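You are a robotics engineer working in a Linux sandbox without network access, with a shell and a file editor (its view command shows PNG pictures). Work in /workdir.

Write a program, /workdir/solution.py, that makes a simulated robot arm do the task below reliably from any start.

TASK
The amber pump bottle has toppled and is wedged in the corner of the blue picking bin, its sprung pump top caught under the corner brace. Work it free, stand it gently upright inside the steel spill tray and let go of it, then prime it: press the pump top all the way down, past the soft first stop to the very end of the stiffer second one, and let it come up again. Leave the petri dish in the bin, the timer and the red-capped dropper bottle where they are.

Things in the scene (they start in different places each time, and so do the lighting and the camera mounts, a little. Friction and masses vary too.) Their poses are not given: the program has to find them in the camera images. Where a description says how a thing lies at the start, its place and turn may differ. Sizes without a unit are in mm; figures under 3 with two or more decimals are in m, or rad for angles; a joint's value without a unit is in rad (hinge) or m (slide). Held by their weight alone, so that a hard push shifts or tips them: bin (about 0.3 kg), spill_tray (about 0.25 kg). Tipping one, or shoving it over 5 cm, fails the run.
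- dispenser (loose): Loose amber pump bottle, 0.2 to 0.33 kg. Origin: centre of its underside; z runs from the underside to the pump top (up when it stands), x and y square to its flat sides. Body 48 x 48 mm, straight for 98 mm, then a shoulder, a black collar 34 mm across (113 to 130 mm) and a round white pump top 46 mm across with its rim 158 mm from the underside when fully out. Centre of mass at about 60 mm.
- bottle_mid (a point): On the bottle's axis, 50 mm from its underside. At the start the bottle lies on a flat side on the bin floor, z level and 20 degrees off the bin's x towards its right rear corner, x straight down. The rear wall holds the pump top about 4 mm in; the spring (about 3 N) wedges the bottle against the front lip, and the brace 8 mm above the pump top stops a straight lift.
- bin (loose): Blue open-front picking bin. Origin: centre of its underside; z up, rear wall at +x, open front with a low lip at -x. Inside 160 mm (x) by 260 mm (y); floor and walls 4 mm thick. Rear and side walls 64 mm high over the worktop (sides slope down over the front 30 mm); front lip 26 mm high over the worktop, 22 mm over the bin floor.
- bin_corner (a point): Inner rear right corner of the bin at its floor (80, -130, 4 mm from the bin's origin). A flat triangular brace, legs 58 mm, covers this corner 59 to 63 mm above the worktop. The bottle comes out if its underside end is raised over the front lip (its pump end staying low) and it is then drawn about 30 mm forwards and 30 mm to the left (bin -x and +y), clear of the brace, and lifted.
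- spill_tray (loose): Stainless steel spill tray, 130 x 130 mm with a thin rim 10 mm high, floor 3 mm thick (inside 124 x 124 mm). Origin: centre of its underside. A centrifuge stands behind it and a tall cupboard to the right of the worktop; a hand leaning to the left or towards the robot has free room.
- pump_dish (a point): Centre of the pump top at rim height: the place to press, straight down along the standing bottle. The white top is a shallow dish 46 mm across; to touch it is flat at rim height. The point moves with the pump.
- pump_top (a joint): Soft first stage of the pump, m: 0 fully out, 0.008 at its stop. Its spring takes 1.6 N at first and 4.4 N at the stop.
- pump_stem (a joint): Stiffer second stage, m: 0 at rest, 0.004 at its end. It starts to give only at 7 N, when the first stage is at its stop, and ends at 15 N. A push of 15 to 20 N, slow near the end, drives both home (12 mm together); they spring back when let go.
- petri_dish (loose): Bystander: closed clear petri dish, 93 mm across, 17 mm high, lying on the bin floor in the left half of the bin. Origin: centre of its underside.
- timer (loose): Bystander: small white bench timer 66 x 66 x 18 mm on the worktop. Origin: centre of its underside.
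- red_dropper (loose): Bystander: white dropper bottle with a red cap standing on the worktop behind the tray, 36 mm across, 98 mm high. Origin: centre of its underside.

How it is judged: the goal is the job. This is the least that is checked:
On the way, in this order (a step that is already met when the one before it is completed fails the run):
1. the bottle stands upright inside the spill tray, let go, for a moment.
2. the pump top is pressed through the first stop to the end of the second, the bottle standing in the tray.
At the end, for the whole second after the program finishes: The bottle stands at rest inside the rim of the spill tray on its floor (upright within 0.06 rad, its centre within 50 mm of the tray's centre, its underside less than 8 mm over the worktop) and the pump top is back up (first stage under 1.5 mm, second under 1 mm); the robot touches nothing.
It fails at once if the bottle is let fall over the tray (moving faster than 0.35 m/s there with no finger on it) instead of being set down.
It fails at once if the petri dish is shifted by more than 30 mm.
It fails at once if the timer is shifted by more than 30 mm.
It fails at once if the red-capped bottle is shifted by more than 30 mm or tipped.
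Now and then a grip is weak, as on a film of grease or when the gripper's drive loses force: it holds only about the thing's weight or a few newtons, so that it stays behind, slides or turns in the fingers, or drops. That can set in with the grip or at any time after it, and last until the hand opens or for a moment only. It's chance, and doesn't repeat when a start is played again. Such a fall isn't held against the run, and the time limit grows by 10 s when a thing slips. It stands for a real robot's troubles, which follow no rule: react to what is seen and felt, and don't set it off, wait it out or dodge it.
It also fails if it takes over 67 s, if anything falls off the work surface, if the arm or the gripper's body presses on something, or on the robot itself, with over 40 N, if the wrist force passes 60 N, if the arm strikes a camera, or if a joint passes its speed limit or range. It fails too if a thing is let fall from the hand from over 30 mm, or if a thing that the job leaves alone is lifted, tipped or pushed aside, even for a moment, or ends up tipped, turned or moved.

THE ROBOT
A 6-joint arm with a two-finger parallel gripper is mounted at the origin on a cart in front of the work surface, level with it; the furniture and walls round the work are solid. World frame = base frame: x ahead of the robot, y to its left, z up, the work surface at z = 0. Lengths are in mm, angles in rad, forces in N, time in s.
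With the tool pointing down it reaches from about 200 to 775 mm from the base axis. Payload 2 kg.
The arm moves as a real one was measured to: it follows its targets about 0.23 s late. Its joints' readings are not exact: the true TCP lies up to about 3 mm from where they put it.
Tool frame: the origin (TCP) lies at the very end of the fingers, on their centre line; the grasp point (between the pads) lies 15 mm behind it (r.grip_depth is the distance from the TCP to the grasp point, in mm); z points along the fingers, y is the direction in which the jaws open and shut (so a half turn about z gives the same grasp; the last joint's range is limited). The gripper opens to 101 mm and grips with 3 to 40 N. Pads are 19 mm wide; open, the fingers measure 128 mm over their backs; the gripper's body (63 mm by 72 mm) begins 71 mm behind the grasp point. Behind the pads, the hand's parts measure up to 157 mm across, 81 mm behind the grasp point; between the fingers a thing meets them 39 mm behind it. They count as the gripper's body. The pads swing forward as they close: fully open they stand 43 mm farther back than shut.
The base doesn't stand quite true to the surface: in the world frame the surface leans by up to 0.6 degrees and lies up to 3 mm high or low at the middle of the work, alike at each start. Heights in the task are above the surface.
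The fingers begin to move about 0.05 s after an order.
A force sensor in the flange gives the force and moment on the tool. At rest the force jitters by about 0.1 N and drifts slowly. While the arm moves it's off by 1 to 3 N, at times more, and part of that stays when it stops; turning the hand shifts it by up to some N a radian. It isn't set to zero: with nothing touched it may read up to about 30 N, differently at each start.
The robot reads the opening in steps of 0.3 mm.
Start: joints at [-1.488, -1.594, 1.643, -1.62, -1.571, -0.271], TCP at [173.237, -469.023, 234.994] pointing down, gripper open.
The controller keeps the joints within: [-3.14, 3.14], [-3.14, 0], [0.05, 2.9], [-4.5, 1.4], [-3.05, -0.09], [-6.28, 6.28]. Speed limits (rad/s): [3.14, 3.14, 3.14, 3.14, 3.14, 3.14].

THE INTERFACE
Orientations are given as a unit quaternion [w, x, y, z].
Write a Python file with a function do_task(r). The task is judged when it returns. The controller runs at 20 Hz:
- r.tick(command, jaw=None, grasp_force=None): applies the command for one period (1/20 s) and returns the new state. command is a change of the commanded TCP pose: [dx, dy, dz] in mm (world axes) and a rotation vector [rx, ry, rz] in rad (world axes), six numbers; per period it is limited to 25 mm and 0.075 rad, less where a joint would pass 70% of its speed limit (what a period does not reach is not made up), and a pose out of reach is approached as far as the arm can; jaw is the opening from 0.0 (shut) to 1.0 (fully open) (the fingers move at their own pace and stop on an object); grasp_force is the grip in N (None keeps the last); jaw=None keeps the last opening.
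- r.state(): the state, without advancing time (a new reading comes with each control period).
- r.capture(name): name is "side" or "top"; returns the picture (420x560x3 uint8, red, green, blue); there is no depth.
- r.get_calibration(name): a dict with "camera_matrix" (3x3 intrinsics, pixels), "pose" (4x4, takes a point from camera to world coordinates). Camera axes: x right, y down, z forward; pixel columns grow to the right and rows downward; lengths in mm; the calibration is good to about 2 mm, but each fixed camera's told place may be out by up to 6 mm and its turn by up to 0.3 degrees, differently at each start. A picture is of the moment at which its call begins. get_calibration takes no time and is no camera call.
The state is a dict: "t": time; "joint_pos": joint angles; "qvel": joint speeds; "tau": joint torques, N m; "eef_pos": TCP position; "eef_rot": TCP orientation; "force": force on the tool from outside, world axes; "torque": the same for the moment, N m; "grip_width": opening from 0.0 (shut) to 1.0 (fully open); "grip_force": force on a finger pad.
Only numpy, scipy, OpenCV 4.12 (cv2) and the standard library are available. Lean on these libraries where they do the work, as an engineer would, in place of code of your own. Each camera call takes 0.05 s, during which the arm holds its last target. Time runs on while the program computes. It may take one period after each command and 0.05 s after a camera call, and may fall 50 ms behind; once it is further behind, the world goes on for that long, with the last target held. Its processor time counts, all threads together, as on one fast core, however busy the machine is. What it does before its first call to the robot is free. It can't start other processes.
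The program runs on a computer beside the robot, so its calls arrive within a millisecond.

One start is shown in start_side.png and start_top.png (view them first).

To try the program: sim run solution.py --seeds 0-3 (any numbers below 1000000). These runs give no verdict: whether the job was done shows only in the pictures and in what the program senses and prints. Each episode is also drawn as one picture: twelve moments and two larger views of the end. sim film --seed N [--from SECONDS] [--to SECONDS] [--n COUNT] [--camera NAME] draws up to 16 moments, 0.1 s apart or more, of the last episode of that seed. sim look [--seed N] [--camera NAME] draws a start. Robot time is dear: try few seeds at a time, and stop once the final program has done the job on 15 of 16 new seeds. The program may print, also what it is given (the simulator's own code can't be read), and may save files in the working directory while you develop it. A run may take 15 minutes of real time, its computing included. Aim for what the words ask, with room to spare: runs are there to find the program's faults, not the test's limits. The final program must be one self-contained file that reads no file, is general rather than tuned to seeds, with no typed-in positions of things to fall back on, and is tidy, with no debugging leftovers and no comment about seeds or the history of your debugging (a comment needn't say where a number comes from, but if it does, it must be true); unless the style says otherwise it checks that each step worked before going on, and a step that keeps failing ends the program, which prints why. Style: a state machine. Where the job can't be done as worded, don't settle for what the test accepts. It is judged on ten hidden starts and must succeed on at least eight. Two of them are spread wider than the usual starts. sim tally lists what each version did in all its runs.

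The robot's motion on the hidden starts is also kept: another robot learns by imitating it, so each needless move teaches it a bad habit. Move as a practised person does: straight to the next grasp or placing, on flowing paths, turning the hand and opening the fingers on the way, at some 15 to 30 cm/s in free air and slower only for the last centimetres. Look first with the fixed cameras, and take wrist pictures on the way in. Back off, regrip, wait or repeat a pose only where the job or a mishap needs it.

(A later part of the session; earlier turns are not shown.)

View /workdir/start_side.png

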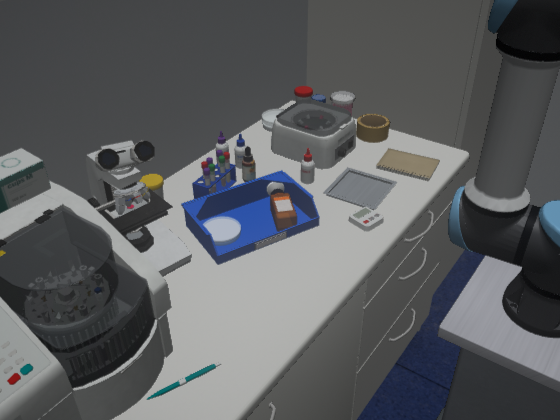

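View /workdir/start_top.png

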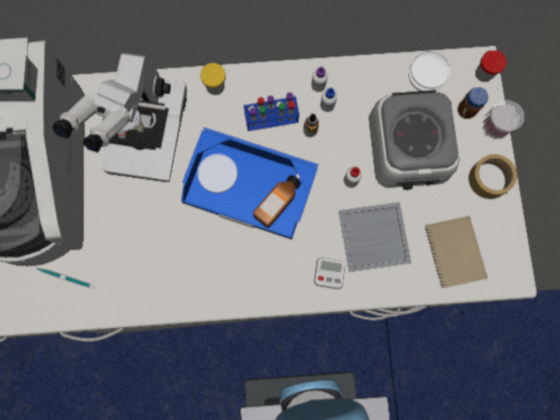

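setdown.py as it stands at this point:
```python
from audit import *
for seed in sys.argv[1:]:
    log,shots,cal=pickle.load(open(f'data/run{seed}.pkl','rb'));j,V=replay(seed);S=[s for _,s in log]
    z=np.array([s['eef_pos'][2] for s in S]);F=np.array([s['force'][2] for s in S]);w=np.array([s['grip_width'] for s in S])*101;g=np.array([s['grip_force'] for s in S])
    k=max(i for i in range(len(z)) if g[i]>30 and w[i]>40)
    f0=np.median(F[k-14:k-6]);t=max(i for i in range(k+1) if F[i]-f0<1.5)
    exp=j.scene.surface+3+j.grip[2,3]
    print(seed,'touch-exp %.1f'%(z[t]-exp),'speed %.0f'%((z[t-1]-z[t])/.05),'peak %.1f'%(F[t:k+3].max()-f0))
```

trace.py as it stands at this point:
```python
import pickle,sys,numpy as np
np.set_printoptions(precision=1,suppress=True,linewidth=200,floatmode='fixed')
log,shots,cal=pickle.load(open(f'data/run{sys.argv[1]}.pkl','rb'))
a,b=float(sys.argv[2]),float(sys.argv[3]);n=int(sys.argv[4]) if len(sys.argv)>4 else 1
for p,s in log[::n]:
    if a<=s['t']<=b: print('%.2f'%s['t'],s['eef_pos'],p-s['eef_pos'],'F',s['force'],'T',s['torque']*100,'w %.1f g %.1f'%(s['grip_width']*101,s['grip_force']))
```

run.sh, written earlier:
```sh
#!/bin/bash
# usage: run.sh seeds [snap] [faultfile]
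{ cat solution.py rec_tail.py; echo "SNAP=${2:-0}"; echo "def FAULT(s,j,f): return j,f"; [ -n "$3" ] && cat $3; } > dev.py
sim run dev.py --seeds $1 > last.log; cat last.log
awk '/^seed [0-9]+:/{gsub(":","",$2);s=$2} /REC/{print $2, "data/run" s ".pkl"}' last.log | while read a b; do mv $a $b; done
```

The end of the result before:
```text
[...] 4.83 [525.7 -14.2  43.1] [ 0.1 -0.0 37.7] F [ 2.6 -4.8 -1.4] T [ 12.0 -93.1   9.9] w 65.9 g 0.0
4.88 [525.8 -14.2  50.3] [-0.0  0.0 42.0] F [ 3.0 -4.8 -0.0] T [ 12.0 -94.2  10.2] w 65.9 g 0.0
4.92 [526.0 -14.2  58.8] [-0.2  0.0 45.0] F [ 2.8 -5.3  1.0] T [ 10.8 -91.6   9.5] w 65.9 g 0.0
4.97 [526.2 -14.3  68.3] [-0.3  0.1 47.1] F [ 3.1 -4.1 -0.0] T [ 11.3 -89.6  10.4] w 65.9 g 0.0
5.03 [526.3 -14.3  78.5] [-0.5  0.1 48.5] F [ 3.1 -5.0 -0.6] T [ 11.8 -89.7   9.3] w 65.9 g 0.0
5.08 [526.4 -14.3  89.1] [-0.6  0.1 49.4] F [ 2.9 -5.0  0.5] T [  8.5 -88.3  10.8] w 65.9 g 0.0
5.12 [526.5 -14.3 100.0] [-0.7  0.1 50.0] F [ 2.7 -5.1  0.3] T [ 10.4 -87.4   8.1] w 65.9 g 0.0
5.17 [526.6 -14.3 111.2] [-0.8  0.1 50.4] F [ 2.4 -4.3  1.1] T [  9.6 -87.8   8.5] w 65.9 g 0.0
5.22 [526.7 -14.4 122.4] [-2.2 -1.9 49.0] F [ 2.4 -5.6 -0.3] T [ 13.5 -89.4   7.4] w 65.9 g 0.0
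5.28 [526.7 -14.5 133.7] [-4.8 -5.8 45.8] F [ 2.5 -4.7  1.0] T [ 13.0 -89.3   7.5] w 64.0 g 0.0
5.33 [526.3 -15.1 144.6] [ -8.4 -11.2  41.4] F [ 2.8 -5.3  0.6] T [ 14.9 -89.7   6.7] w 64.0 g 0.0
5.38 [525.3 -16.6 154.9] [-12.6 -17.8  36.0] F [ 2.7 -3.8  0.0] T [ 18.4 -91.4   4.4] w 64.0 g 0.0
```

```bash
cd /workdir && ./run.sh 604-607 | grep -v -e REC -e drawn -e printed; python3 check.py 604 605 606 607; python3 setdown.py 604 605 606 607
```

View /workdir/pics/r.png

```text
seed 604: ran (15.37 s, 0.07 s of it while the program computed)
  peaks (forces smoothed over 0.04 s; joint_speed as a share of its limit): {'wrist_N': 19.46, 'joint_speed': 0.61}
    The bottle stands in the tray, primed.
seed 605: ran (22.58 s, 0.28 s of it while the program computed)
  peaks (forces smoothed over 0.04 s; joint_speed as a share of its limit): {'wrist_N': 18.18, 'joint_speed': 0.62}
    4.5 s, FREE: the bottle did not come with the fingers
    The bottle stands in the tray, primed.
seed 606: ran (22.77 s, 0.27 s of it while the program computed)
  peaks (forces smoothed over 0.04 s; joint_speed as a share of its limit): {'wrist_N': 18.51, 'joint_speed': 0.61}
    4.4 s, FREE: the bottle did not come with the fingers
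    The bottle stands in the tray, primed.
seed 607: ran (14.82 s, 0.07 s of it while the program computed)
  peaks (forces smoothed over 0.04 s; joint_speed as a share of its limit): {'wrist_N': 19.34, 'joint_speed': 0.61}
    The bottle stands in the tray, primed.
4 run
604 surf 2.0 bin [ 0.9 -1. ] dish [-0.1 -0.2] | bottle-tray [0.2 8.4] ov 0.88 press off [-0.7  8.7] peak 19.8 travel 12.8 zend 148.9 | slip [1.5, 1.5] held 0.87 8 2.7
605 surf 1.2 bin [ 0.4 -0.5] dish [-0.  -0.5] | bottle-tray [ 1.8 -0.2] ov 0.96 press off [1.  0.1] peak 18.0 travel 12.1 zend 149.0 | slip [0.0, 0.0] held 0.91 4 3.2
606 surf 2.3 bin [ 0.5 -1. ] dish [-0.  -0.5] | bottle-tray [0.2 2.7] ov 0.92 press off [-0.4  3.1] peak 18.8 travel 12.4 zend 148.6 | slip [0.0, 0.0] held 0.91 1 0.6
607 surf 0.5 bin [ 0.9 -0.6] dish [ 0.1 -0.5] | bottle-tray [1.3 1.8] ov 0.94 press off [0.5 2.3] peak 19.7 travel 12.5 zend 148.9 | slip [0.8, 0.5] held 0.84 8 3.3
604 touch-exp -0.3 speed 12 peak 9.9
605 touch-exp 2.2 speed 12 peak 9.8
606 touch-exp -2.8 speed 12 peak 11.6
607 touch-exp 1.0 speed 12 peak 13.5
```

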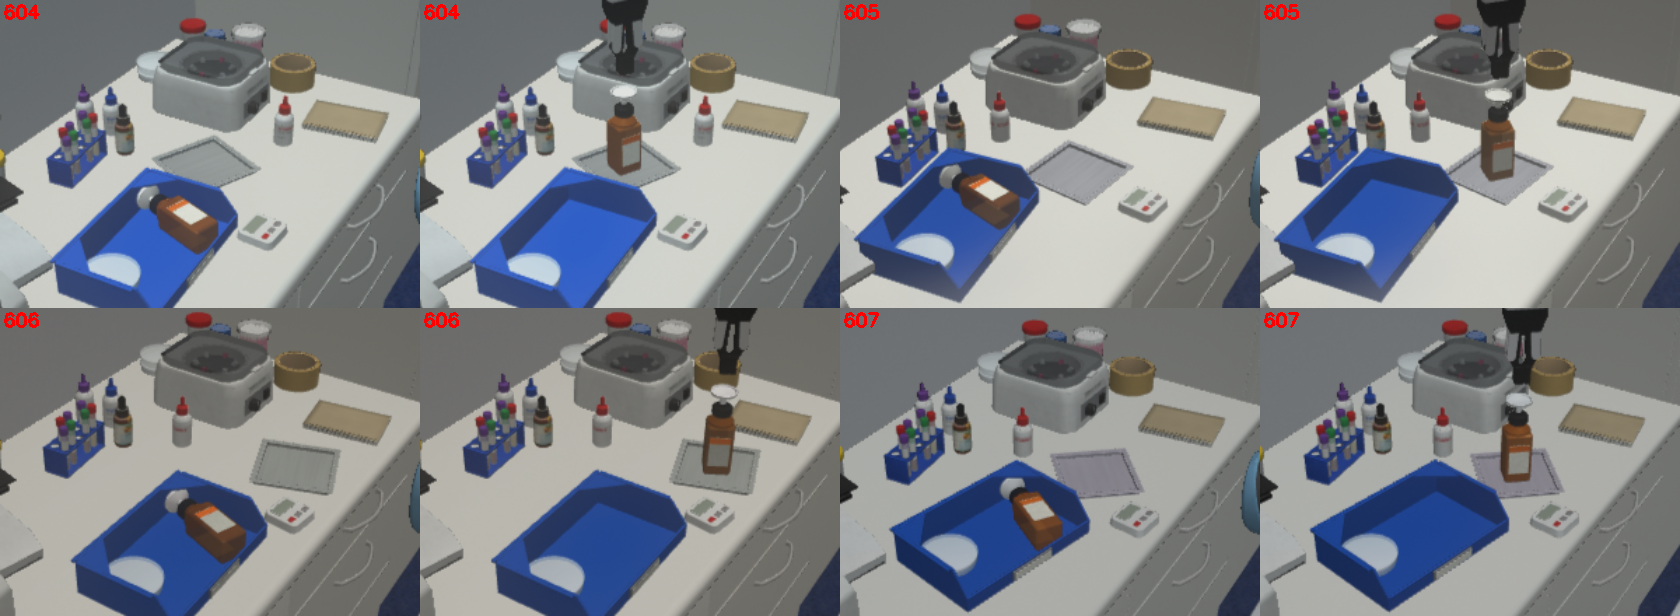

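```bash
cd /workdir && python3 trace.py 605 3.7 5.0 1; echo; python3 trace.py 606 3.6 4.9 1; diff v4.py solution.py
```

```text
3.73 [607.3  86.5  42.8] [ -0.0   0.1 -13.1] F [-2.8  2.1 -1.4] T [-21.4 -96.4 -11.0] w 64.0 g 0.0
3.78 [607.3  86.5  39.3] [  0.0   0.1 -10.2] F [-3.3  2.0 -1.5] T [-20.6 -99.1 -13.4] w 64.0 g 0.0
3.83 [607.3  86.6  36.4] [ 0.0  0.1 -7.3] F [-3.2  1.4 -1.0] T [-22.0 -97.3 -11.8] w 64.0 g 0.0
3.88 [607.2  86.6  34.1] [ 0.0  0.0 -5.0] F [-3.3  1.5 -1.4] T [-22.6 -95.6 -11.4] w 64.0 g 0.0
3.93 [607.3  86.6  32.5] [ 0.0  0.0 -3.4] F [-3.6  1.7 -0.9] T [-23.3 -95.6 -12.1] w 64.0 g 0.0
3.98 [607.2  86.6  31.3] [ 0.0  0.0 -2.3] F [-2.6  1.9 -0.8] T [-23.9 -95.0 -10.0] w 64.0 g 0.0
4.03 [607.2  86.6  30.5] [ 0.0  0.0 -1.5] F [-2.6  2.1 -0.7] T [-22.0 -95.3  -9.7] w 64.0 g 0.0
4.08 [607.3  86.6  30.0] [ 0.0  0.0 -1.0] F [-2.3  1.6 -1.7] T [-22.1 -96.4 -11.0] w 58.9 g 0.0
4.13 [607.3  86.6  29.7] [ 0.0 -0.0 -0.6] F [-2.5  1.8 -1.3] T [-21.3 -94.5  -9.1] w 52.6 g 0.0
4.18 [607.3  86.7  29.5] [-0.0 -0.0 -0.5] F [-3.7  1.6  1.5] T [ -0.4 -42.8 -21.5] w 48.1 g 10.1
4.23 [607.5  86.6  29.8] [-0.2  0.0 -0.8] F [-2.7  1.0  4.2] T [  8.6 -16.8 -10.9] w 47.2 g 41.1
4.28 [607.5  86.6  29.8] [-0.2  0.3 -0.5] F [-1.9  1.4  6.3] T [ 9.7  4.8 -8.5] w 47.2 g 41.3
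4.33 [607.5  86.6  29.8] [-0.2  0.8 -0.1] F [-2.1  0.8  6.8] T [ 3.3  7.8 -0.9] w 47.2 g 41.2
4.38 [607.5  86.7  29.7] [-0.1  1.5  0.6] F [-3.1  2.7 -1.2] T [  7.6 -96.0 -21.7] w 47.5 g 26.8
4.43 [607.3  86.9  29.6] [0.1 2.4 1.6] F [-3.3  0.3 -0.8] T [-37.5 -86.9   7.3] w 47.8 g 10.4
4.48 [607.3  87.3  29.7] [0.3 3.4 2.5] F [-3.6  0.8 -1.5] T [-35.6 -98.5   2.2] w 47.8 g 9.0
4.53 [607.3  87.8  30.1] [ 0.0 -0.6 -0.3] F [-4.3  1.2 -1.8] T [-37.5 -96.4  -1.5] w 47.8 g 8.7
4.58 [607.4  88.2  30.4] [-0.1 -0.4 -0.3] F [-4.1  1.2 -1.3] T [-32.5 -89.1  -1.2] w 47.8 g 8.6
4.63 [607.4  88.2  30.3] [-0.1 -0.4 -0.2] F [-3.4  1.7 -1.2] T [-23.8 -91.6  -5.5] w 47.8 g 8.5
4.68 [607.4  88.2  30.3] [-0.1 -0.4 -0.2] F [-3.6  1.8 -0.9] T [ -17.3 -100.1  -12.2] w 47.8 g 8.5
4.73 [607.4  88.2  30.3] [-0.1 -0.3 -0.2] F [-3.6  2.4 -0.9] T [  -2.7 -100.7  -21.7] w 47.8 g 8.5
4.78 [607.4  88.1  30.2] [-0.1 -0.3 -0.2] F [-3.5  2.6 -0.7] T [   4.7 -101.5  -27.0] w 47.8 g 8.5
4.83 [607.4  88.1  30.2] [-0.1 -0.3 -0.1] F [-3.1  2.6 -0.8] T [   7.3 -100.7  -31.3] w 47.8 g 8.6
4.88 [607.3  88.1  30.2] [-0.1 -0.2 -0.1] F [-3.1  2.7 -0.9] T [ 12.7 -99.5 -31.6] w 47.8 g 8.6
4.93 [607.3  88.1  30.2] [-0.1 -0.2 -0.1] F [-3.0  2.6 -0.5] T [ 13.5 -99.8 -32.3] w 47.8 g 8.7
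4.98 [607.3  87.9  30.1] [-0.0 -0.1 -0.1] F [-3.4  1.6 -1.2] T [-21.9 -96.6 -11.2] w 52.9 g 0.0

3.62 [469.8 112.6  35.3] [-0.0  0.0 -5.1] F [-2.7  0.4 -1.5] T [-29.8 -84.9   1.6] w 64.0 g 0.0
3.67 [469.7 112.6  33.6] [ 0.0  0.0 -3.4] F [-3.1  0.5 -1.1] T [-30.7 -85.0   3.2] w 64.0 g 0.0
3.73 [469.7 112.6  32.5] [ 0.0  0.0 -2.3] F [-2.2 -0.2 -1.0] T [-30.1 -84.2   2.3] w 64.0 g 0.0
3.77 [469.7 112.6  31.7] [ 0.0  0.0 -1.5] F [-2.1  0.1 -1.6] T [-31.0 -83.3   2.7] w 64.0 g 0.0
3.83 [469.7 112.6  31.2] [ 0.0  0.0 -1.0] F [-2.7 -0.1 -1.3] T [-30.4 -85.3   1.6] w 58.9 g 0.0
3.88 [469.8 112.6  30.8] [ 0.0  0.0 -0.6] F [-3.2  0.1 -1.5] T [-29.3 -84.8   3.8] w 52.6 g 0.0
3.92 [469.7 112.6  30.7] [ 0.0  0.0 -0.5] F [-2.9 -0.3  6.2] T [ 7.1 39.3  6.0] w 48.1 g 9.8
3.98 [469.9 112.6  31.0] [-0.1  0.0 -0.8] F [-3.4 -0.9  9.2] T [ 6.7 97.7 23.6] w 47.2 g 38.3
4.03 [469.9 112.6  31.0] [-0.1  0.3 -0.6] F [-3.4 -1.2 11.6] T [  9.7 126.9  27.2] w 47.2 g 38.5
4.08 [469.9 112.6  31.0] [ 0.0  0.8 -0.2] F [-3.0 -1.1 11.8] T [  2.9 130.5  33.0] w 47.2 g 38.6
4.12 [469.9 112.7  30.7] [0.2 1.5 0.7] F [-3.1 -0.8  0.3] T [-31.5 -53.5  19.9] w 47.8 g 17.0
4.17 [469.8 112.8  30.6] [0.4 2.4 1.6] F [-3.2 -1.3 -1.6] T [-43.9 -78.0  20.1] w 47.8 g 11.2
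4.22 [469.8 113.2  30.8] [0.6 3.3 2.5] F [-3.3 -0.8 -2.1] T [-41.6 -88.0  16.9] w 47.8 g 10.3
4.28 [469.9 113.8  31.2] [0.8 4.3 3.4] F [-3.9 -0.5 -2.5] T [-43.0 -84.2  16.8] w 47.8 g 10.1
4.33 [470.0 114.6  31.8] [1.0 5.1 4.1] F [-3.4 -0.8 -2.6] T [-46.6 -82.9  17.1] w 47.8 g 9.9
4.38 [470.1 115.6  32.5] [-0.2 -1.0 -0.8] F [-3.4 -0.7 -2.3] T [-45.9 -82.0  15.7] w 47.8 g 9.6
4.42 [470.4 116.2  33.0] [-0.2 -0.6 -0.5] F [-3.0 -0.8 -2.4] T [-41.0 -81.7  15.8] w 47.8 g 9.4
4.47 [470.4 116.2  33.0] [-0.3 -0.6 -0.5] F [-2.6 -0.4 -1.1] T [-28.2 -80.6   5.6] w 47.8 g 9.6
4.53 [470.4 116.2  32.9] [-0.2 -0.6 -0.4] F [-2.2  0.4 -0.8] T [ -9.0 -88.4  -9.9] w 47.8 g 9.6
4.58 [470.3 116.1  32.9] [-0.2 -0.5 -0.4] F [-2.2  1.1 -1.2] T [  9.5 -94.4 -23.9] w 47.8 g 9.6
4.62 [470.3 116.1  32.8] [-0.2 -0.5 -0.3] F [-1.9  0.6 -1.0] T [ 10.9 -93.3 -24.9] w 47.8 g 9.6
4.67 [470.3 116.0  32.7] [-0.2 -0.4 -0.2] F [-1.8  1.0 -0.7] T [ 10.3 -92.5 -24.4] w 47.8 g 9.8
4.72 [470.3 115.9  32.7] [-0.1 -0.3 -0.2] F [-2.3  0.9 -0.7] T [  8.4 -91.8 -24.6] w 47.8 g 9.8
4.78 [470.3 115.8  32.7] [-0.1 -0.3 -0.5] F [-2.1  0.5 -0.8] T [  8.3 -91.1 -25.4] w 47.8 g 9.9
4.83 [470.3 115.8  32.6] [-0.1 -0.2 -1.1] F [-2.0  1.0 -0.6] T [  9.2 -92.4 -25.5] w 47.8 g 9.9
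4.88 [470.2 115.8  32.5] [-0.1 -0.2 -1.8] F [-1.9  0.9 -0.8] T [  8.7 -89.4 -24.3] w 47.8 g 9.9
421a422,427
> def bottle_overlap(views, poses, margin, bin_pose):
>     """How well the views agree with the bottle's pose in each of them, 0 to 1."""
>     _, common, together = zip(*(bottle_evidence(view, each, margin, bin_pose) for view, each in zip(views, poses)))
>     return sum(common) / max(sum(together), 1)
> 
> 
443,446d448
< 
<     def evidence():
<         return [bottle_evidence(view, frame @ place(*start), margin, bin_pose) for view, frame in zip(views, frames)]
< 
449,450c451,454
<         for view, frame, (body, _, _) in zip(views, frames, evidence()):
<             parts = ((BOTTLE_BODY, body), (PUMP_DISH, pump_outline(view, frame @ place(*start))))
---
>         for view, frame in zip(views, frames):
>             bottle = frame @ place(*start)
>             parts = ((BOTTLE_BODY, bottle_evidence(view, bottle, margin, bin_pose)[0]),
>                      (PUMP_DISH, pump_outline(view, bottle)))
454,455c458
<     _, common, together = zip(*evidence())
<     return place(*start), sum(common) / max(sum(together), 1)
---
>     return place(*start), bottle_overlap(views, [frame @ place(*start) for frame in frames], margin, bin_pose)
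687c690,691
<         self.forces = deque([self.state["force"] @ self.target[:3, :3]] * 7, maxlen=7)    # in tool axes
---
>         self.forces = deque(maxlen=7)   # in tool axes
>         self.zero_force()
701a706,709
>     def zero_force(self):
>         """Forget earlier loads: take the present reading as that of a hand that touches nothing."""
>         self.forces.extend([self.state["force"] @ self.hand[:3, :3]] * self.forces.maxlen)
> 
781c789
<             speed = SLOW_SPEED if self.setpoint[2, 3] > expected + 5 else TOUCH_SPEED
---
>             speed = SLOW_SPEED if self.setpoint[2, 3] > expected + 8 else TOUCH_SPEED
877a886
>         arm.zero_force()
898a908,910
>         unmoved = bottle_overlap(views, [view.hand @ np.linalg.inv(self.grip) for view in views], 12, self.scene.bin)
>         if unmoved > max(overlap - 0.05, 0.7):      # the fingers hide much, so the fit has to be clearly better
>             return self.grip
```

```bash
cd /workdir && sim run solution.py --seeds 608-611
```

```text
seed 608: ran (15.03 s, 0.08 s of it while the program computed)
  peaks (forces smoothed over 0.04 s; joint_speed as a share of its limit): {'wrist_N': 21.28, 'joint_speed': 0.61}
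  printed:
    The bottle stands in the tray, primed.
seed 609: ran (14.58 s, 0.08 s of it while the program computed)
  peaks (forces smoothed over 0.04 s; joint_speed as a share of its limit): {'wrist_N': 19.89, 'joint_speed': 0.6}
  printed:
    The bottle stands in the tray, primed.
seed 610: ran (14.87 s, 0.07 s of it while the program computed)
  peaks (forces smoothed over 0.04 s; joint_speed as a share of its limit): {'wrist_N': 18.93, 'joint_speed': 0.61}
  printed:
    The bottle stands in the tray, primed.
seed 611: ran (14.93 s, 0.08 s of it while the program computed)
  peaks (forces smoothed over 0.04 s; joint_speed as a share of its limit): {'wrist_N': 20.8, 'joint_speed': 0.6}
  printed:
    The bottle stands in the tray, primed.
seed 608 drawn, picture: /workdir/pics/film_90_608.png
seed 609 drawn, picture: /workdir/pics/film_90_609.png
seed 610 drawn, picture: /workdir/pics/film_90_610.png
seed 611 drawn, picture: /workdir/pics/film_90_611.png
4 run
```

View /workdir/pics/film_90_608.png

View /workdir/pics/film_90_609.png

View /workdir/pics/film_90_610.png

View /workdir/pics/film_90_611.png

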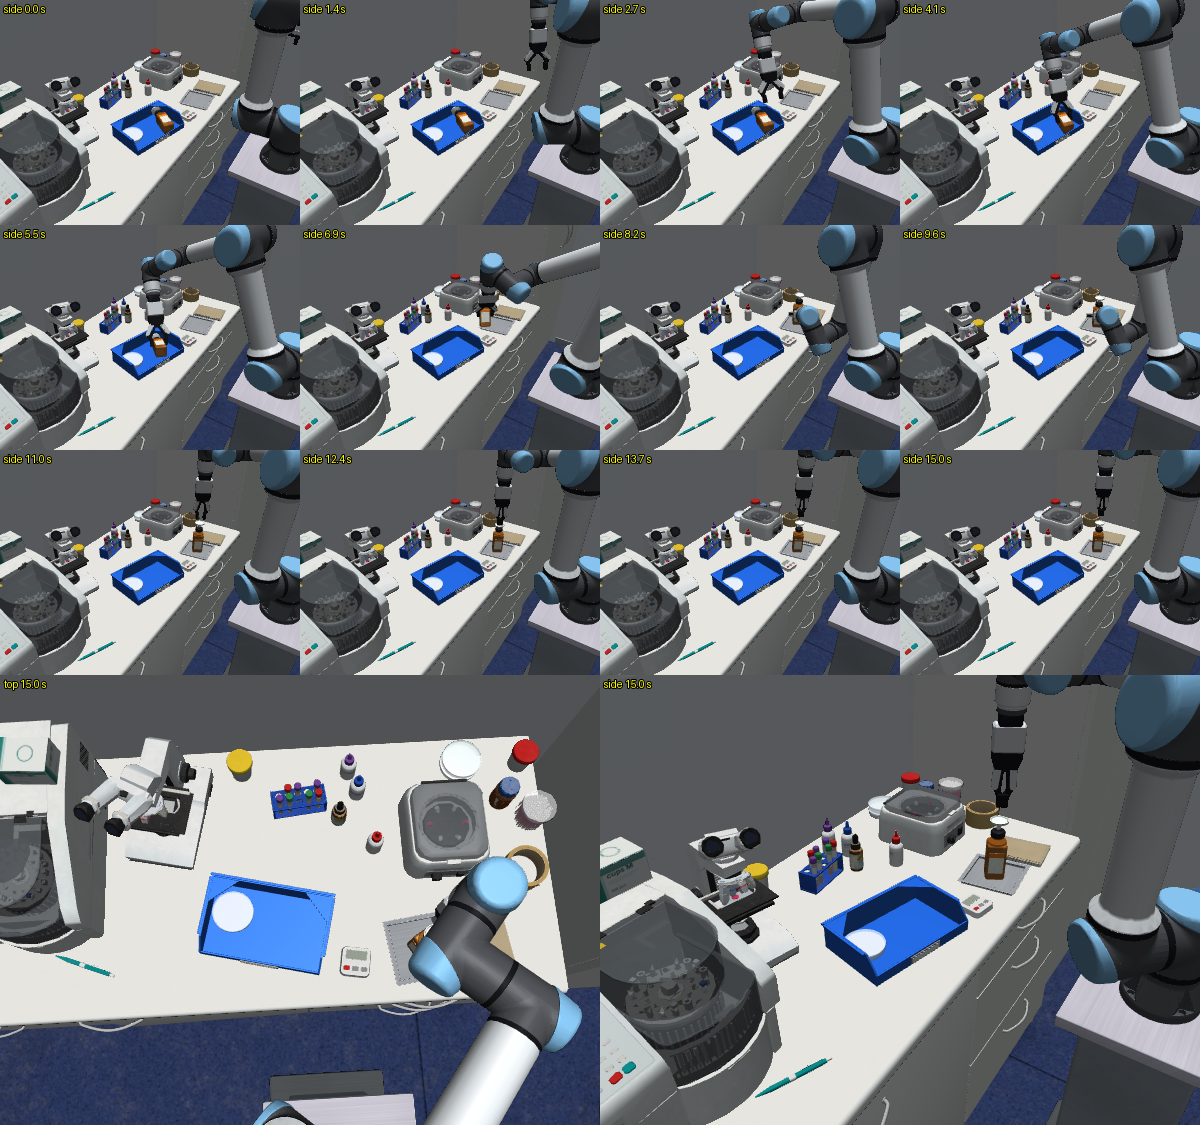

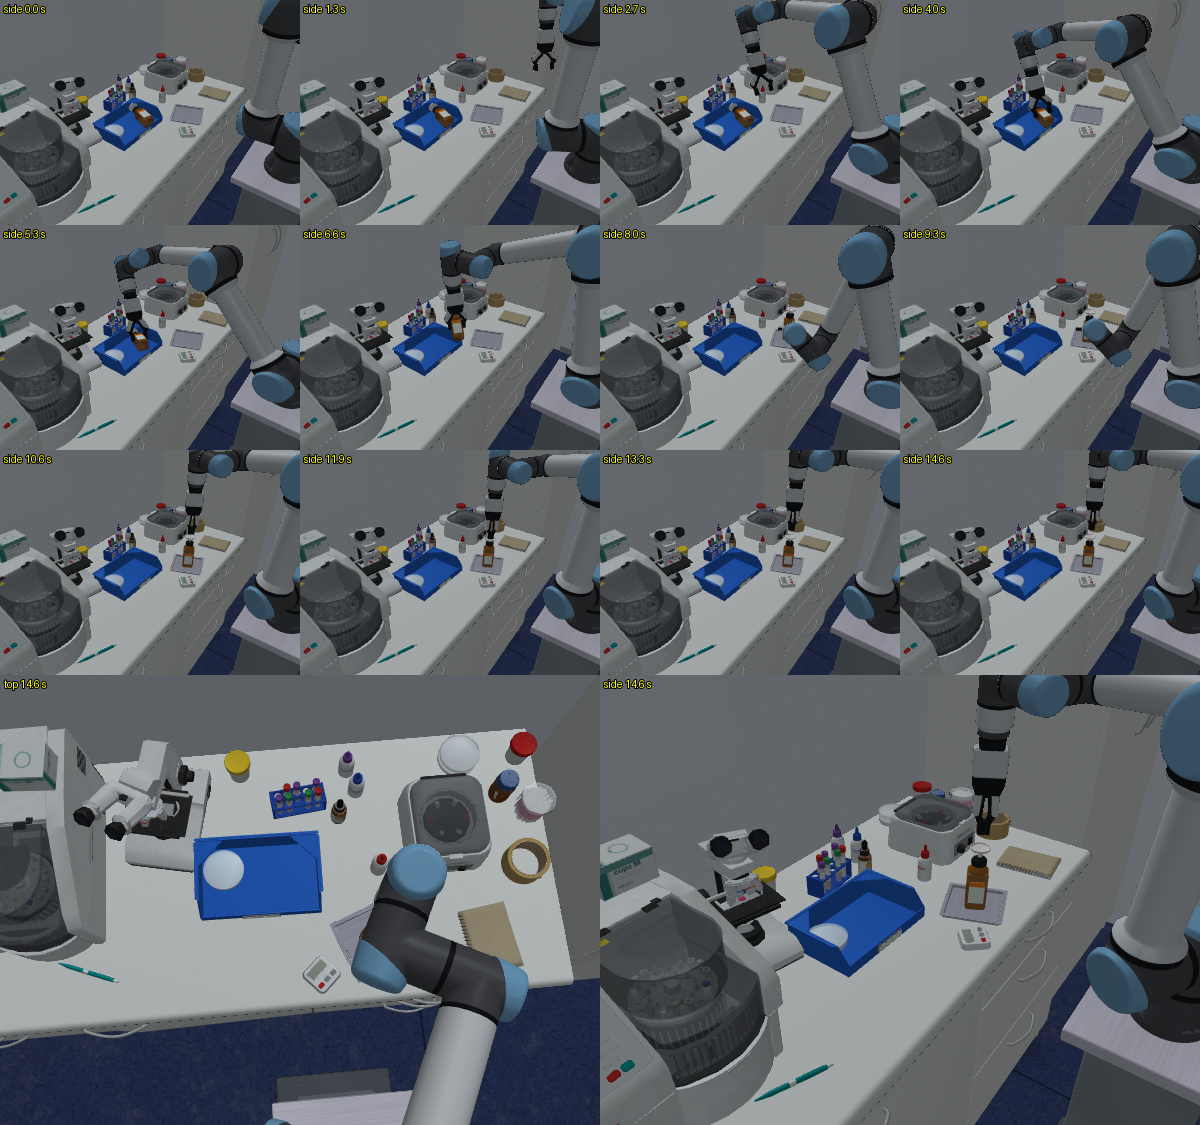

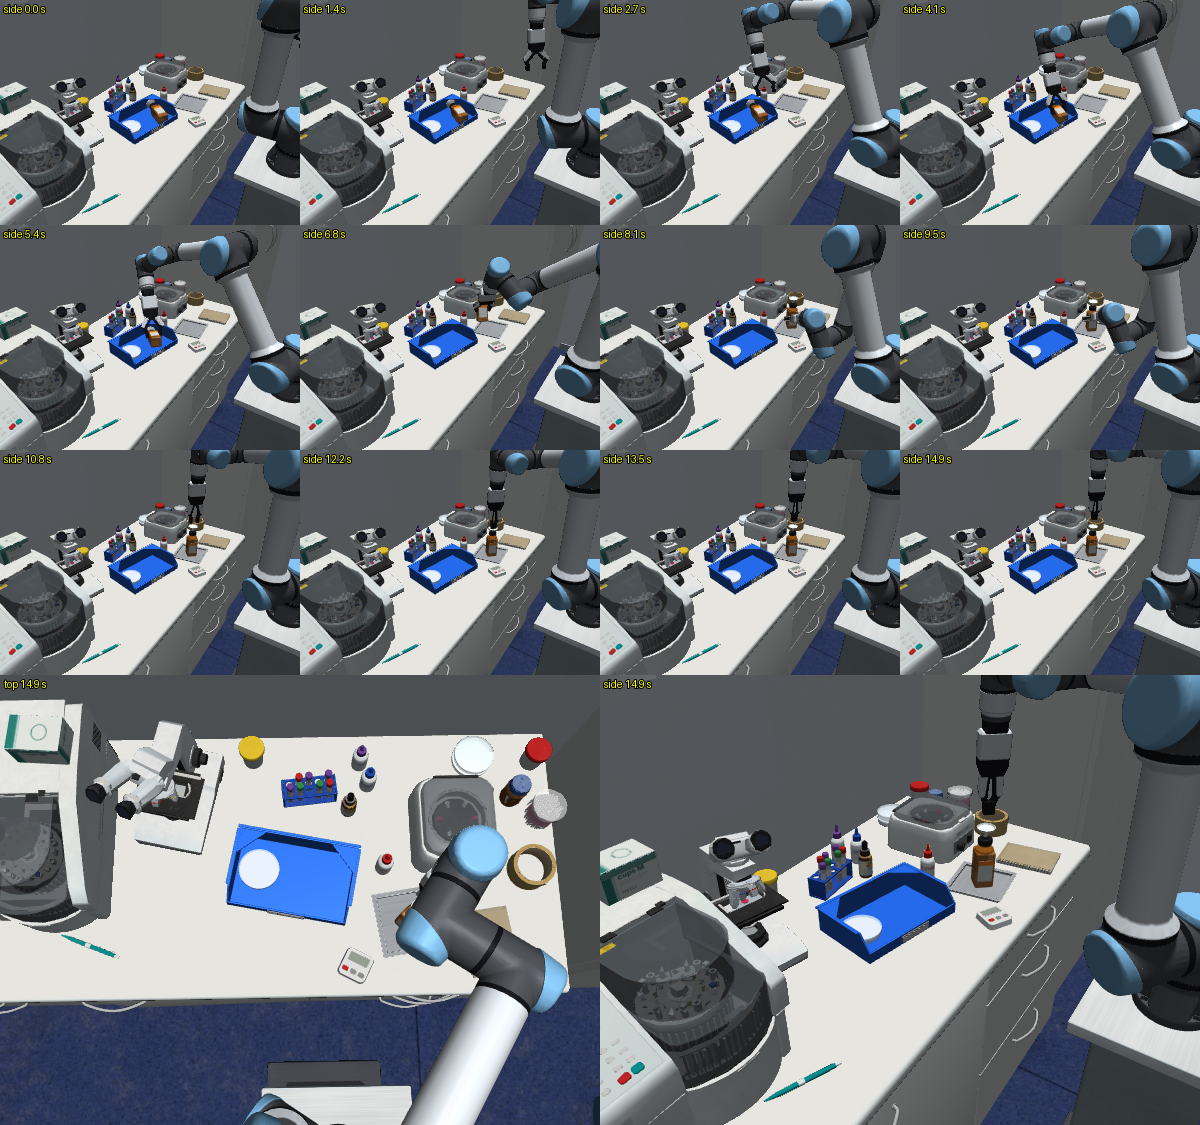

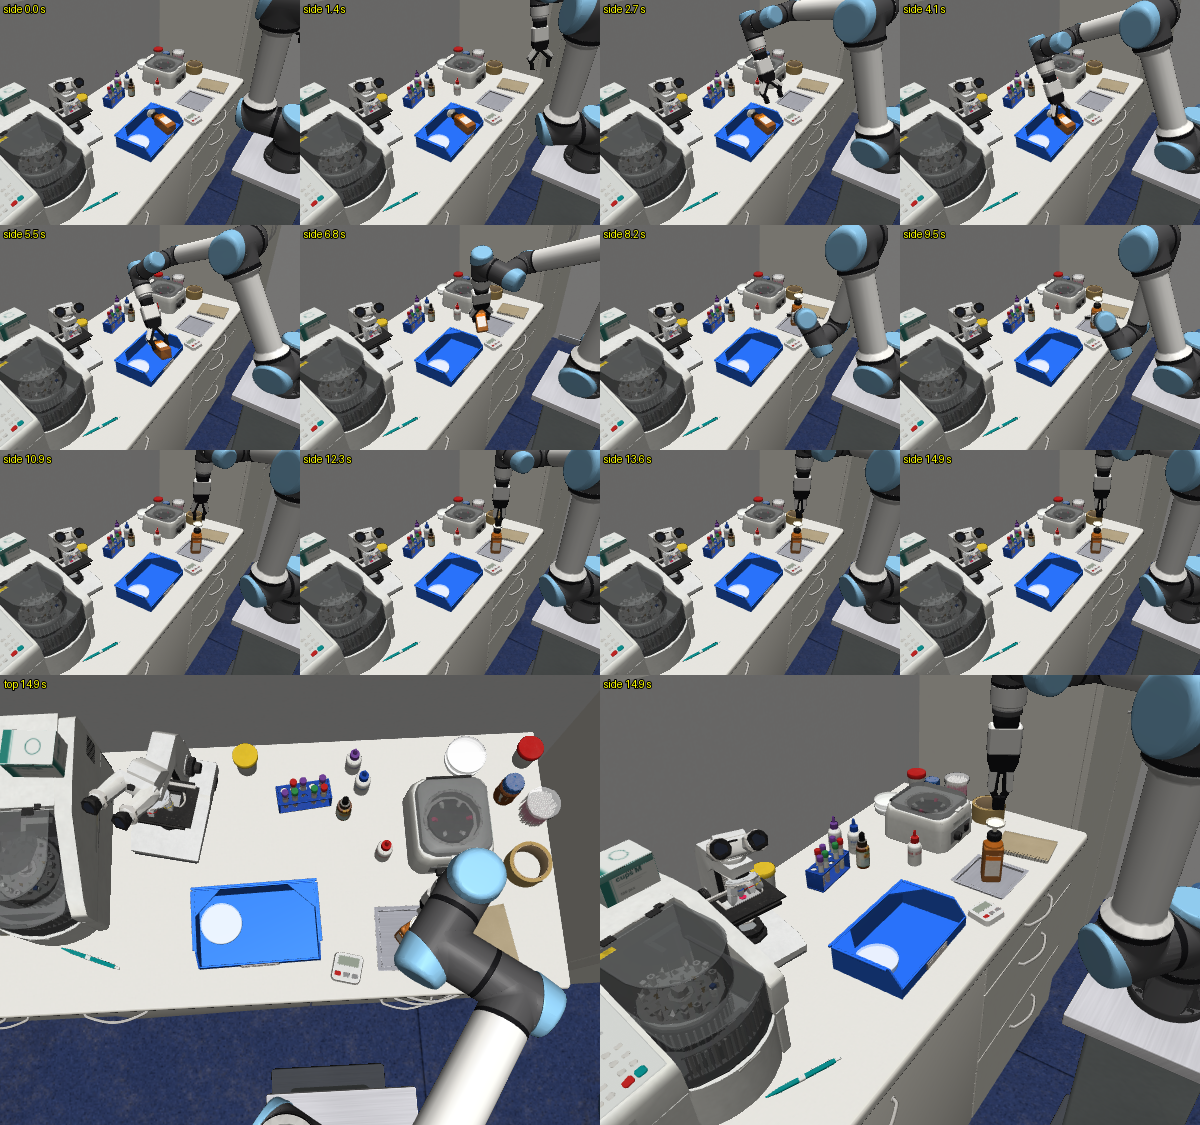

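```bash
cd /workdir && sim run solution.py --seeds 612-615 && python3 - <<'E'
import cv2,glob,numpy as np
rows=[]
for s in range(612,616):
    im=cv2.imread(sorted(glob.glob(f'pics/film_*_{s}.png'))[-1])
    a=cv2.resize(im[0:225,0:300],(600,450));b=im[675:1125]
    r=np.hstack([a,b]);cv2.putText(r,str(s),(5,440),0,1,(0,0,255),2);rows.append(r)
cv2.imwrite('pics/r.png',np.vstack(rows))
E
```

View /workdir/pics/r.png

```text
seed 612: ran (14.57 s, 0.07 s of it while the program computed)
  peaks (forces smoothed over 0.04 s; joint_speed as a share of its limit): {'wrist_N': 21.7, 'joint_speed': 0.59}
  printed:
    The bottle stands in the tray, primed.
seed 613: ran (14.27 s, 0.07 s of it while the program computed)
  peaks (forces smoothed over 0.04 s; joint_speed as a share of its limit): {'wrist_N': 20.16, 'joint_speed': 0.61}
  printed:
    The bottle stands in the tray, primed.
seed 614: ran (14.44 s, 0.09 s of it while the program computed)
  peaks (forces smoothed over 0.04 s; joint_speed as a share of its limit): {'wrist_N': 22.54, 'joint_speed': 0.59}
  printed:
    The bottle stands in the tray, primed.
seed 615: ran (15.31 s, 0.06 s of it while the program computed)
  peaks (forces smoothed over 0.04 s; joint_speed as a share of its limit): {'wrist_N': 21.17, 'joint_speed': 0.62}
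  printed:
    The bottle stands in the tray, primed.
seed 612 drawn, picture: /workdir/pics/film_94_612.png
seed 613 drawn, picture: /workdir/pics/film_94_613.png
seed 614 drawn, picture: /workdir/pics/film_94_614.png
seed 615 drawn, picture: /workdir/pics/film_94_615.png
4 run
```

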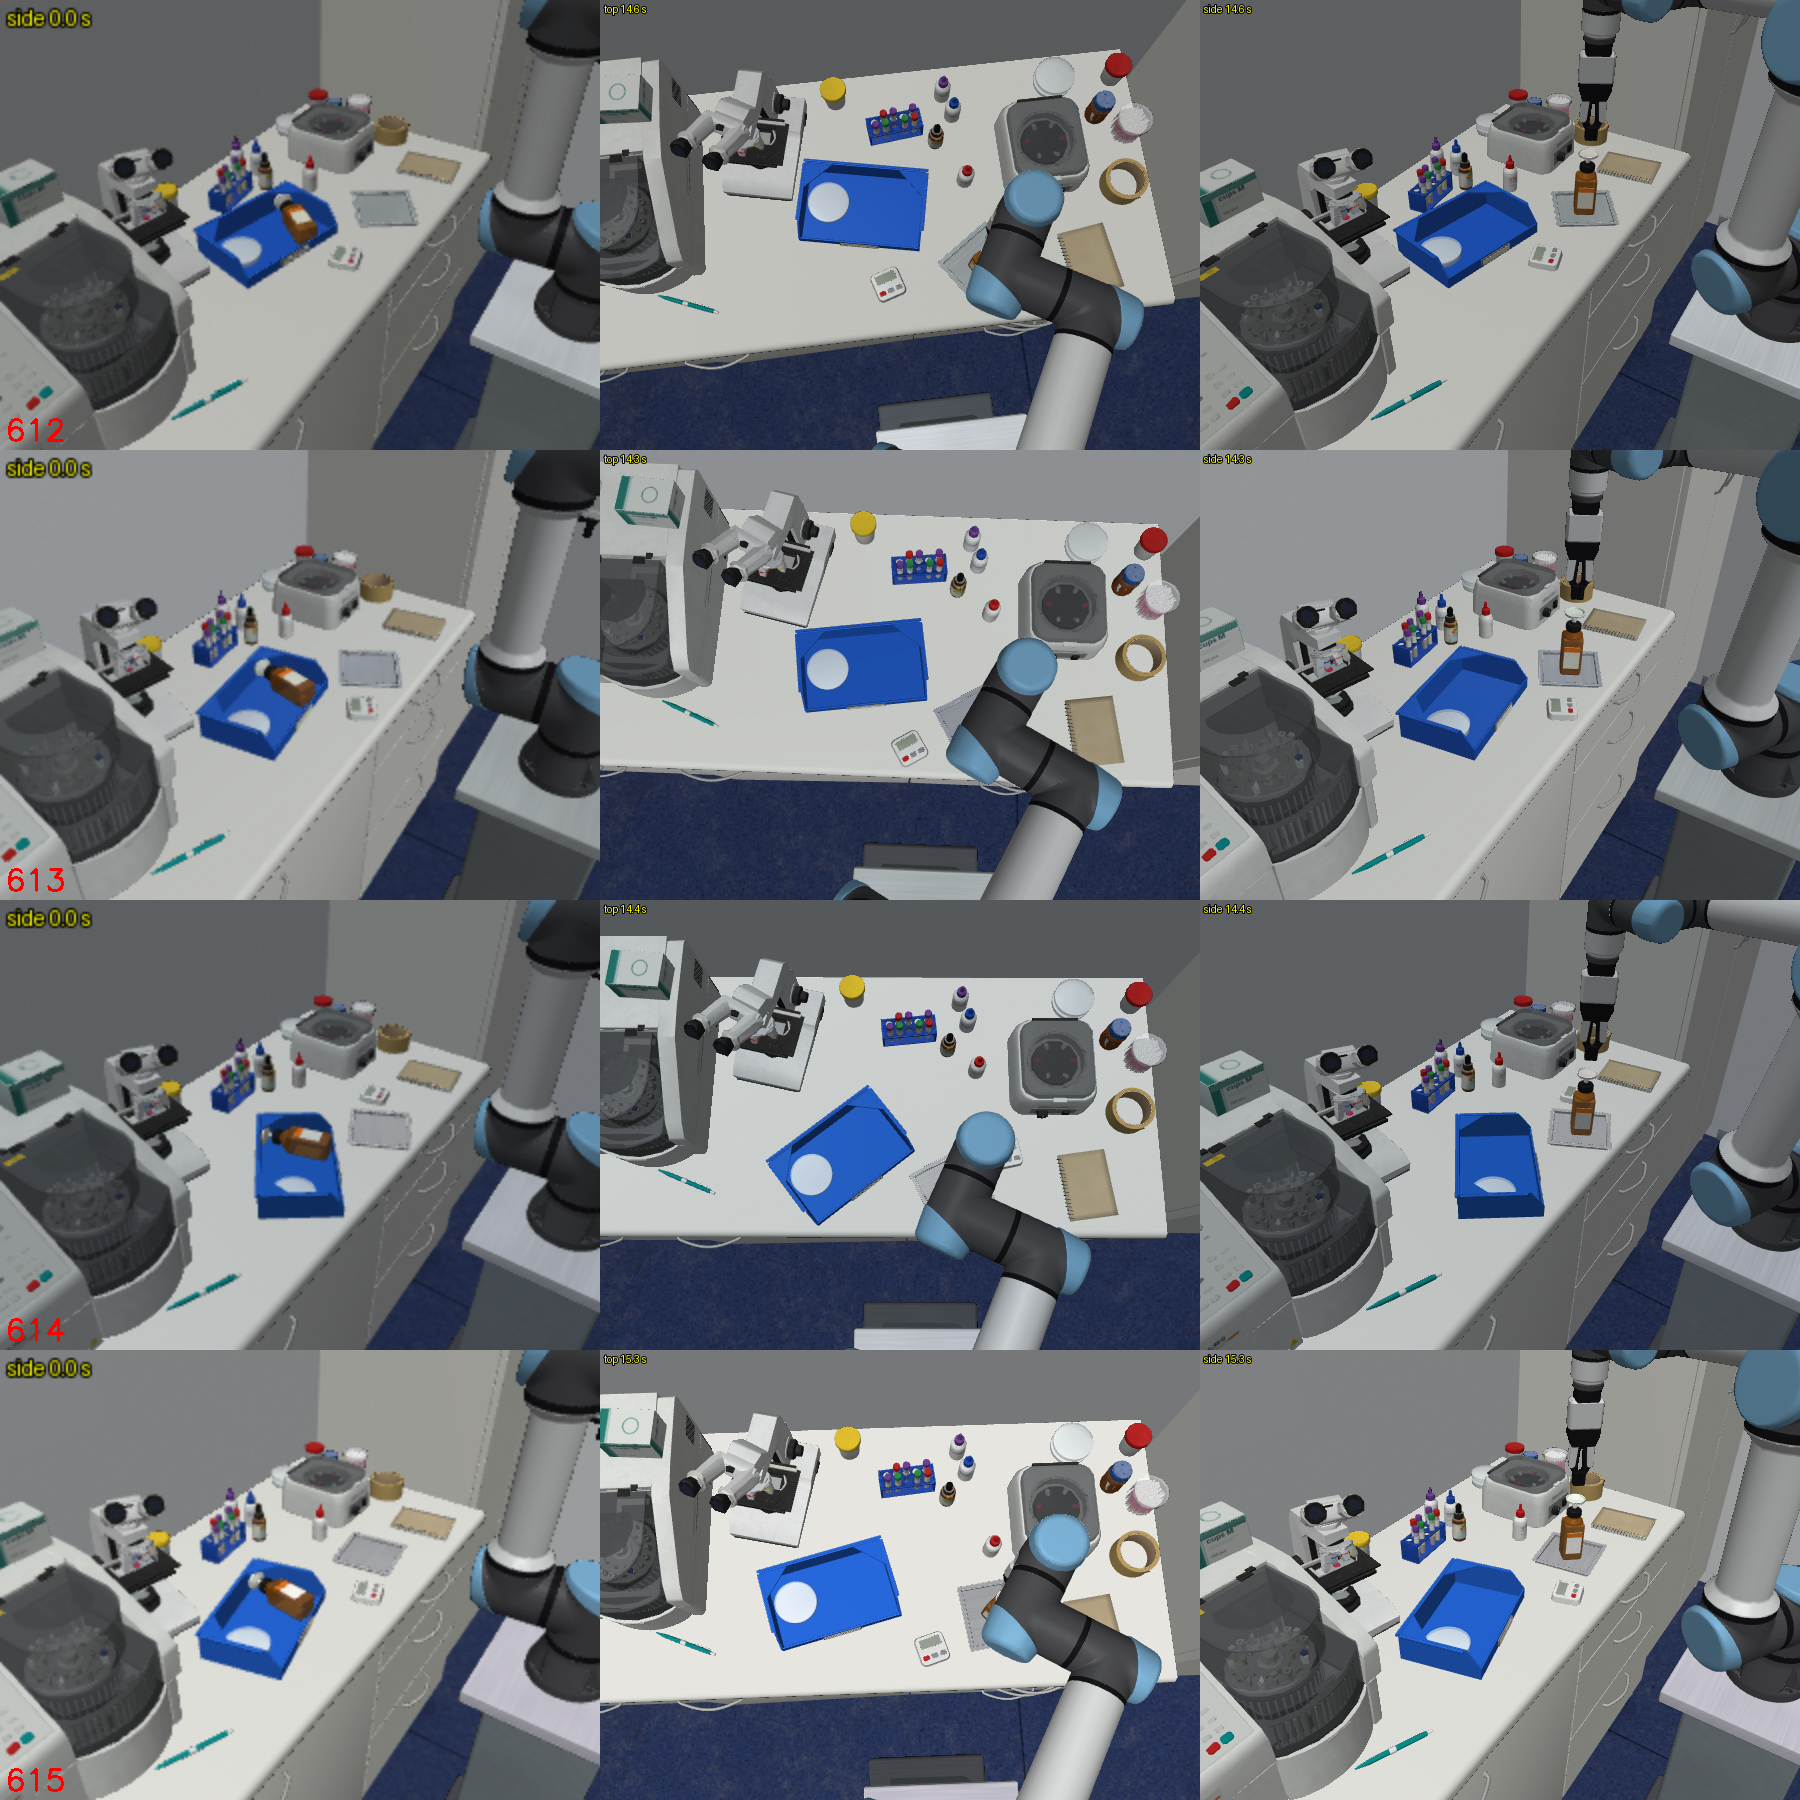

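```bash
cd /workdir && md5sum solution.py && awk 'length>120' solution.py; grep -n -i -E 'seed|open\(|pickle|debug' solution.py; python3 - <<'E'
import ast,re
s=open('solution.py').read();t=ast.parse(s)
n=[x.name for x in ast.walk(t) if isinstance(x,(ast.FunctionDef,ast.ClassDef))]+[y.id for x in t.body if isinstance(x,ast.Assign) for y in ast.walk(x.targets[0]) if isinstance(y,ast.Name)]
print('used once:',[k for k in n if len(re.findall(r'\b'+k+r'\b',s))<2])
E
sim tally | tail -25
```

```text
9fcb6885e0b4d6e15015bd9ebb8a5c3d  solution.py
used once: ['do_task', 'survey', 'approach', 'carry', 'set_down', 'release', 'press', 'verify', 'reassess', 'let_go', 'look_again', 'X']
versions 1-10: 39 runs
version 11, dev.py: 1 runs, on seeds 13; peak wrist force 20 N, highest fall 634 mm, largest shift of a thing to be left alone 799 mm
version 12, dev.py: 1 runs, on seeds 15; peak wrist force 23 N, highest fall 0 mm, largest shift of a thing to be left alone 3 mm
version 13, dev.py: 1 runs, on seeds 16; peak wrist force 22 N, highest fall 0 mm, largest shift of a thing to be left alone 2 mm
version 14, dev.py: 4 runs, on seeds 100-103; peak wrist force 20 N, highest fall 0 mm, largest shift of a thing to be left alone 3 mm
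version 15, dev.py: 10 runs, on seeds 200-209; peak wrist force 21 N, highest fall 0 mm, largest shift of a thing to be left alone 3 mm
version 16, dev.py: 1 runs, on seeds 19; peak wrist force 19 N, highest fall 44 mm, largest shift of a thing to be left alone 97 mm
version 17, dev.py: 1 runs, on seeds 18; peak wrist force 20 N, highest fall 2 mm, largest shift of a thing to be left alone 3 mm
version 18, dev.py: 8 runs, on seeds 300-307; peak wrist force 21 N, highest fall 0 mm, largest shift of a thing to be left alone 3 mm
version 19, dev.py: 8 runs, on seeds 400-407; peak wrist force 21 N, highest fall 0 mm, largest shift of a thing to be left alone 3 mm
version 20, dev.py: 4 runs, on seeds 500-503; peak wrist force 20 N, highest fall 0 mm, largest shift of a thing to be left alone 4 mm
version 21, dev.py: 8 runs, on seeds 600-607; peak wrist force 21 N, highest fall 0 mm, largest shift of a thing to be left alone 4 mm
version 22, solution.py as it stands: 8 runs, on seeds 608-615; peak wrist force 22 N, highest fall 0 mm, largest shift of a thing to be left alone 3 mm
```

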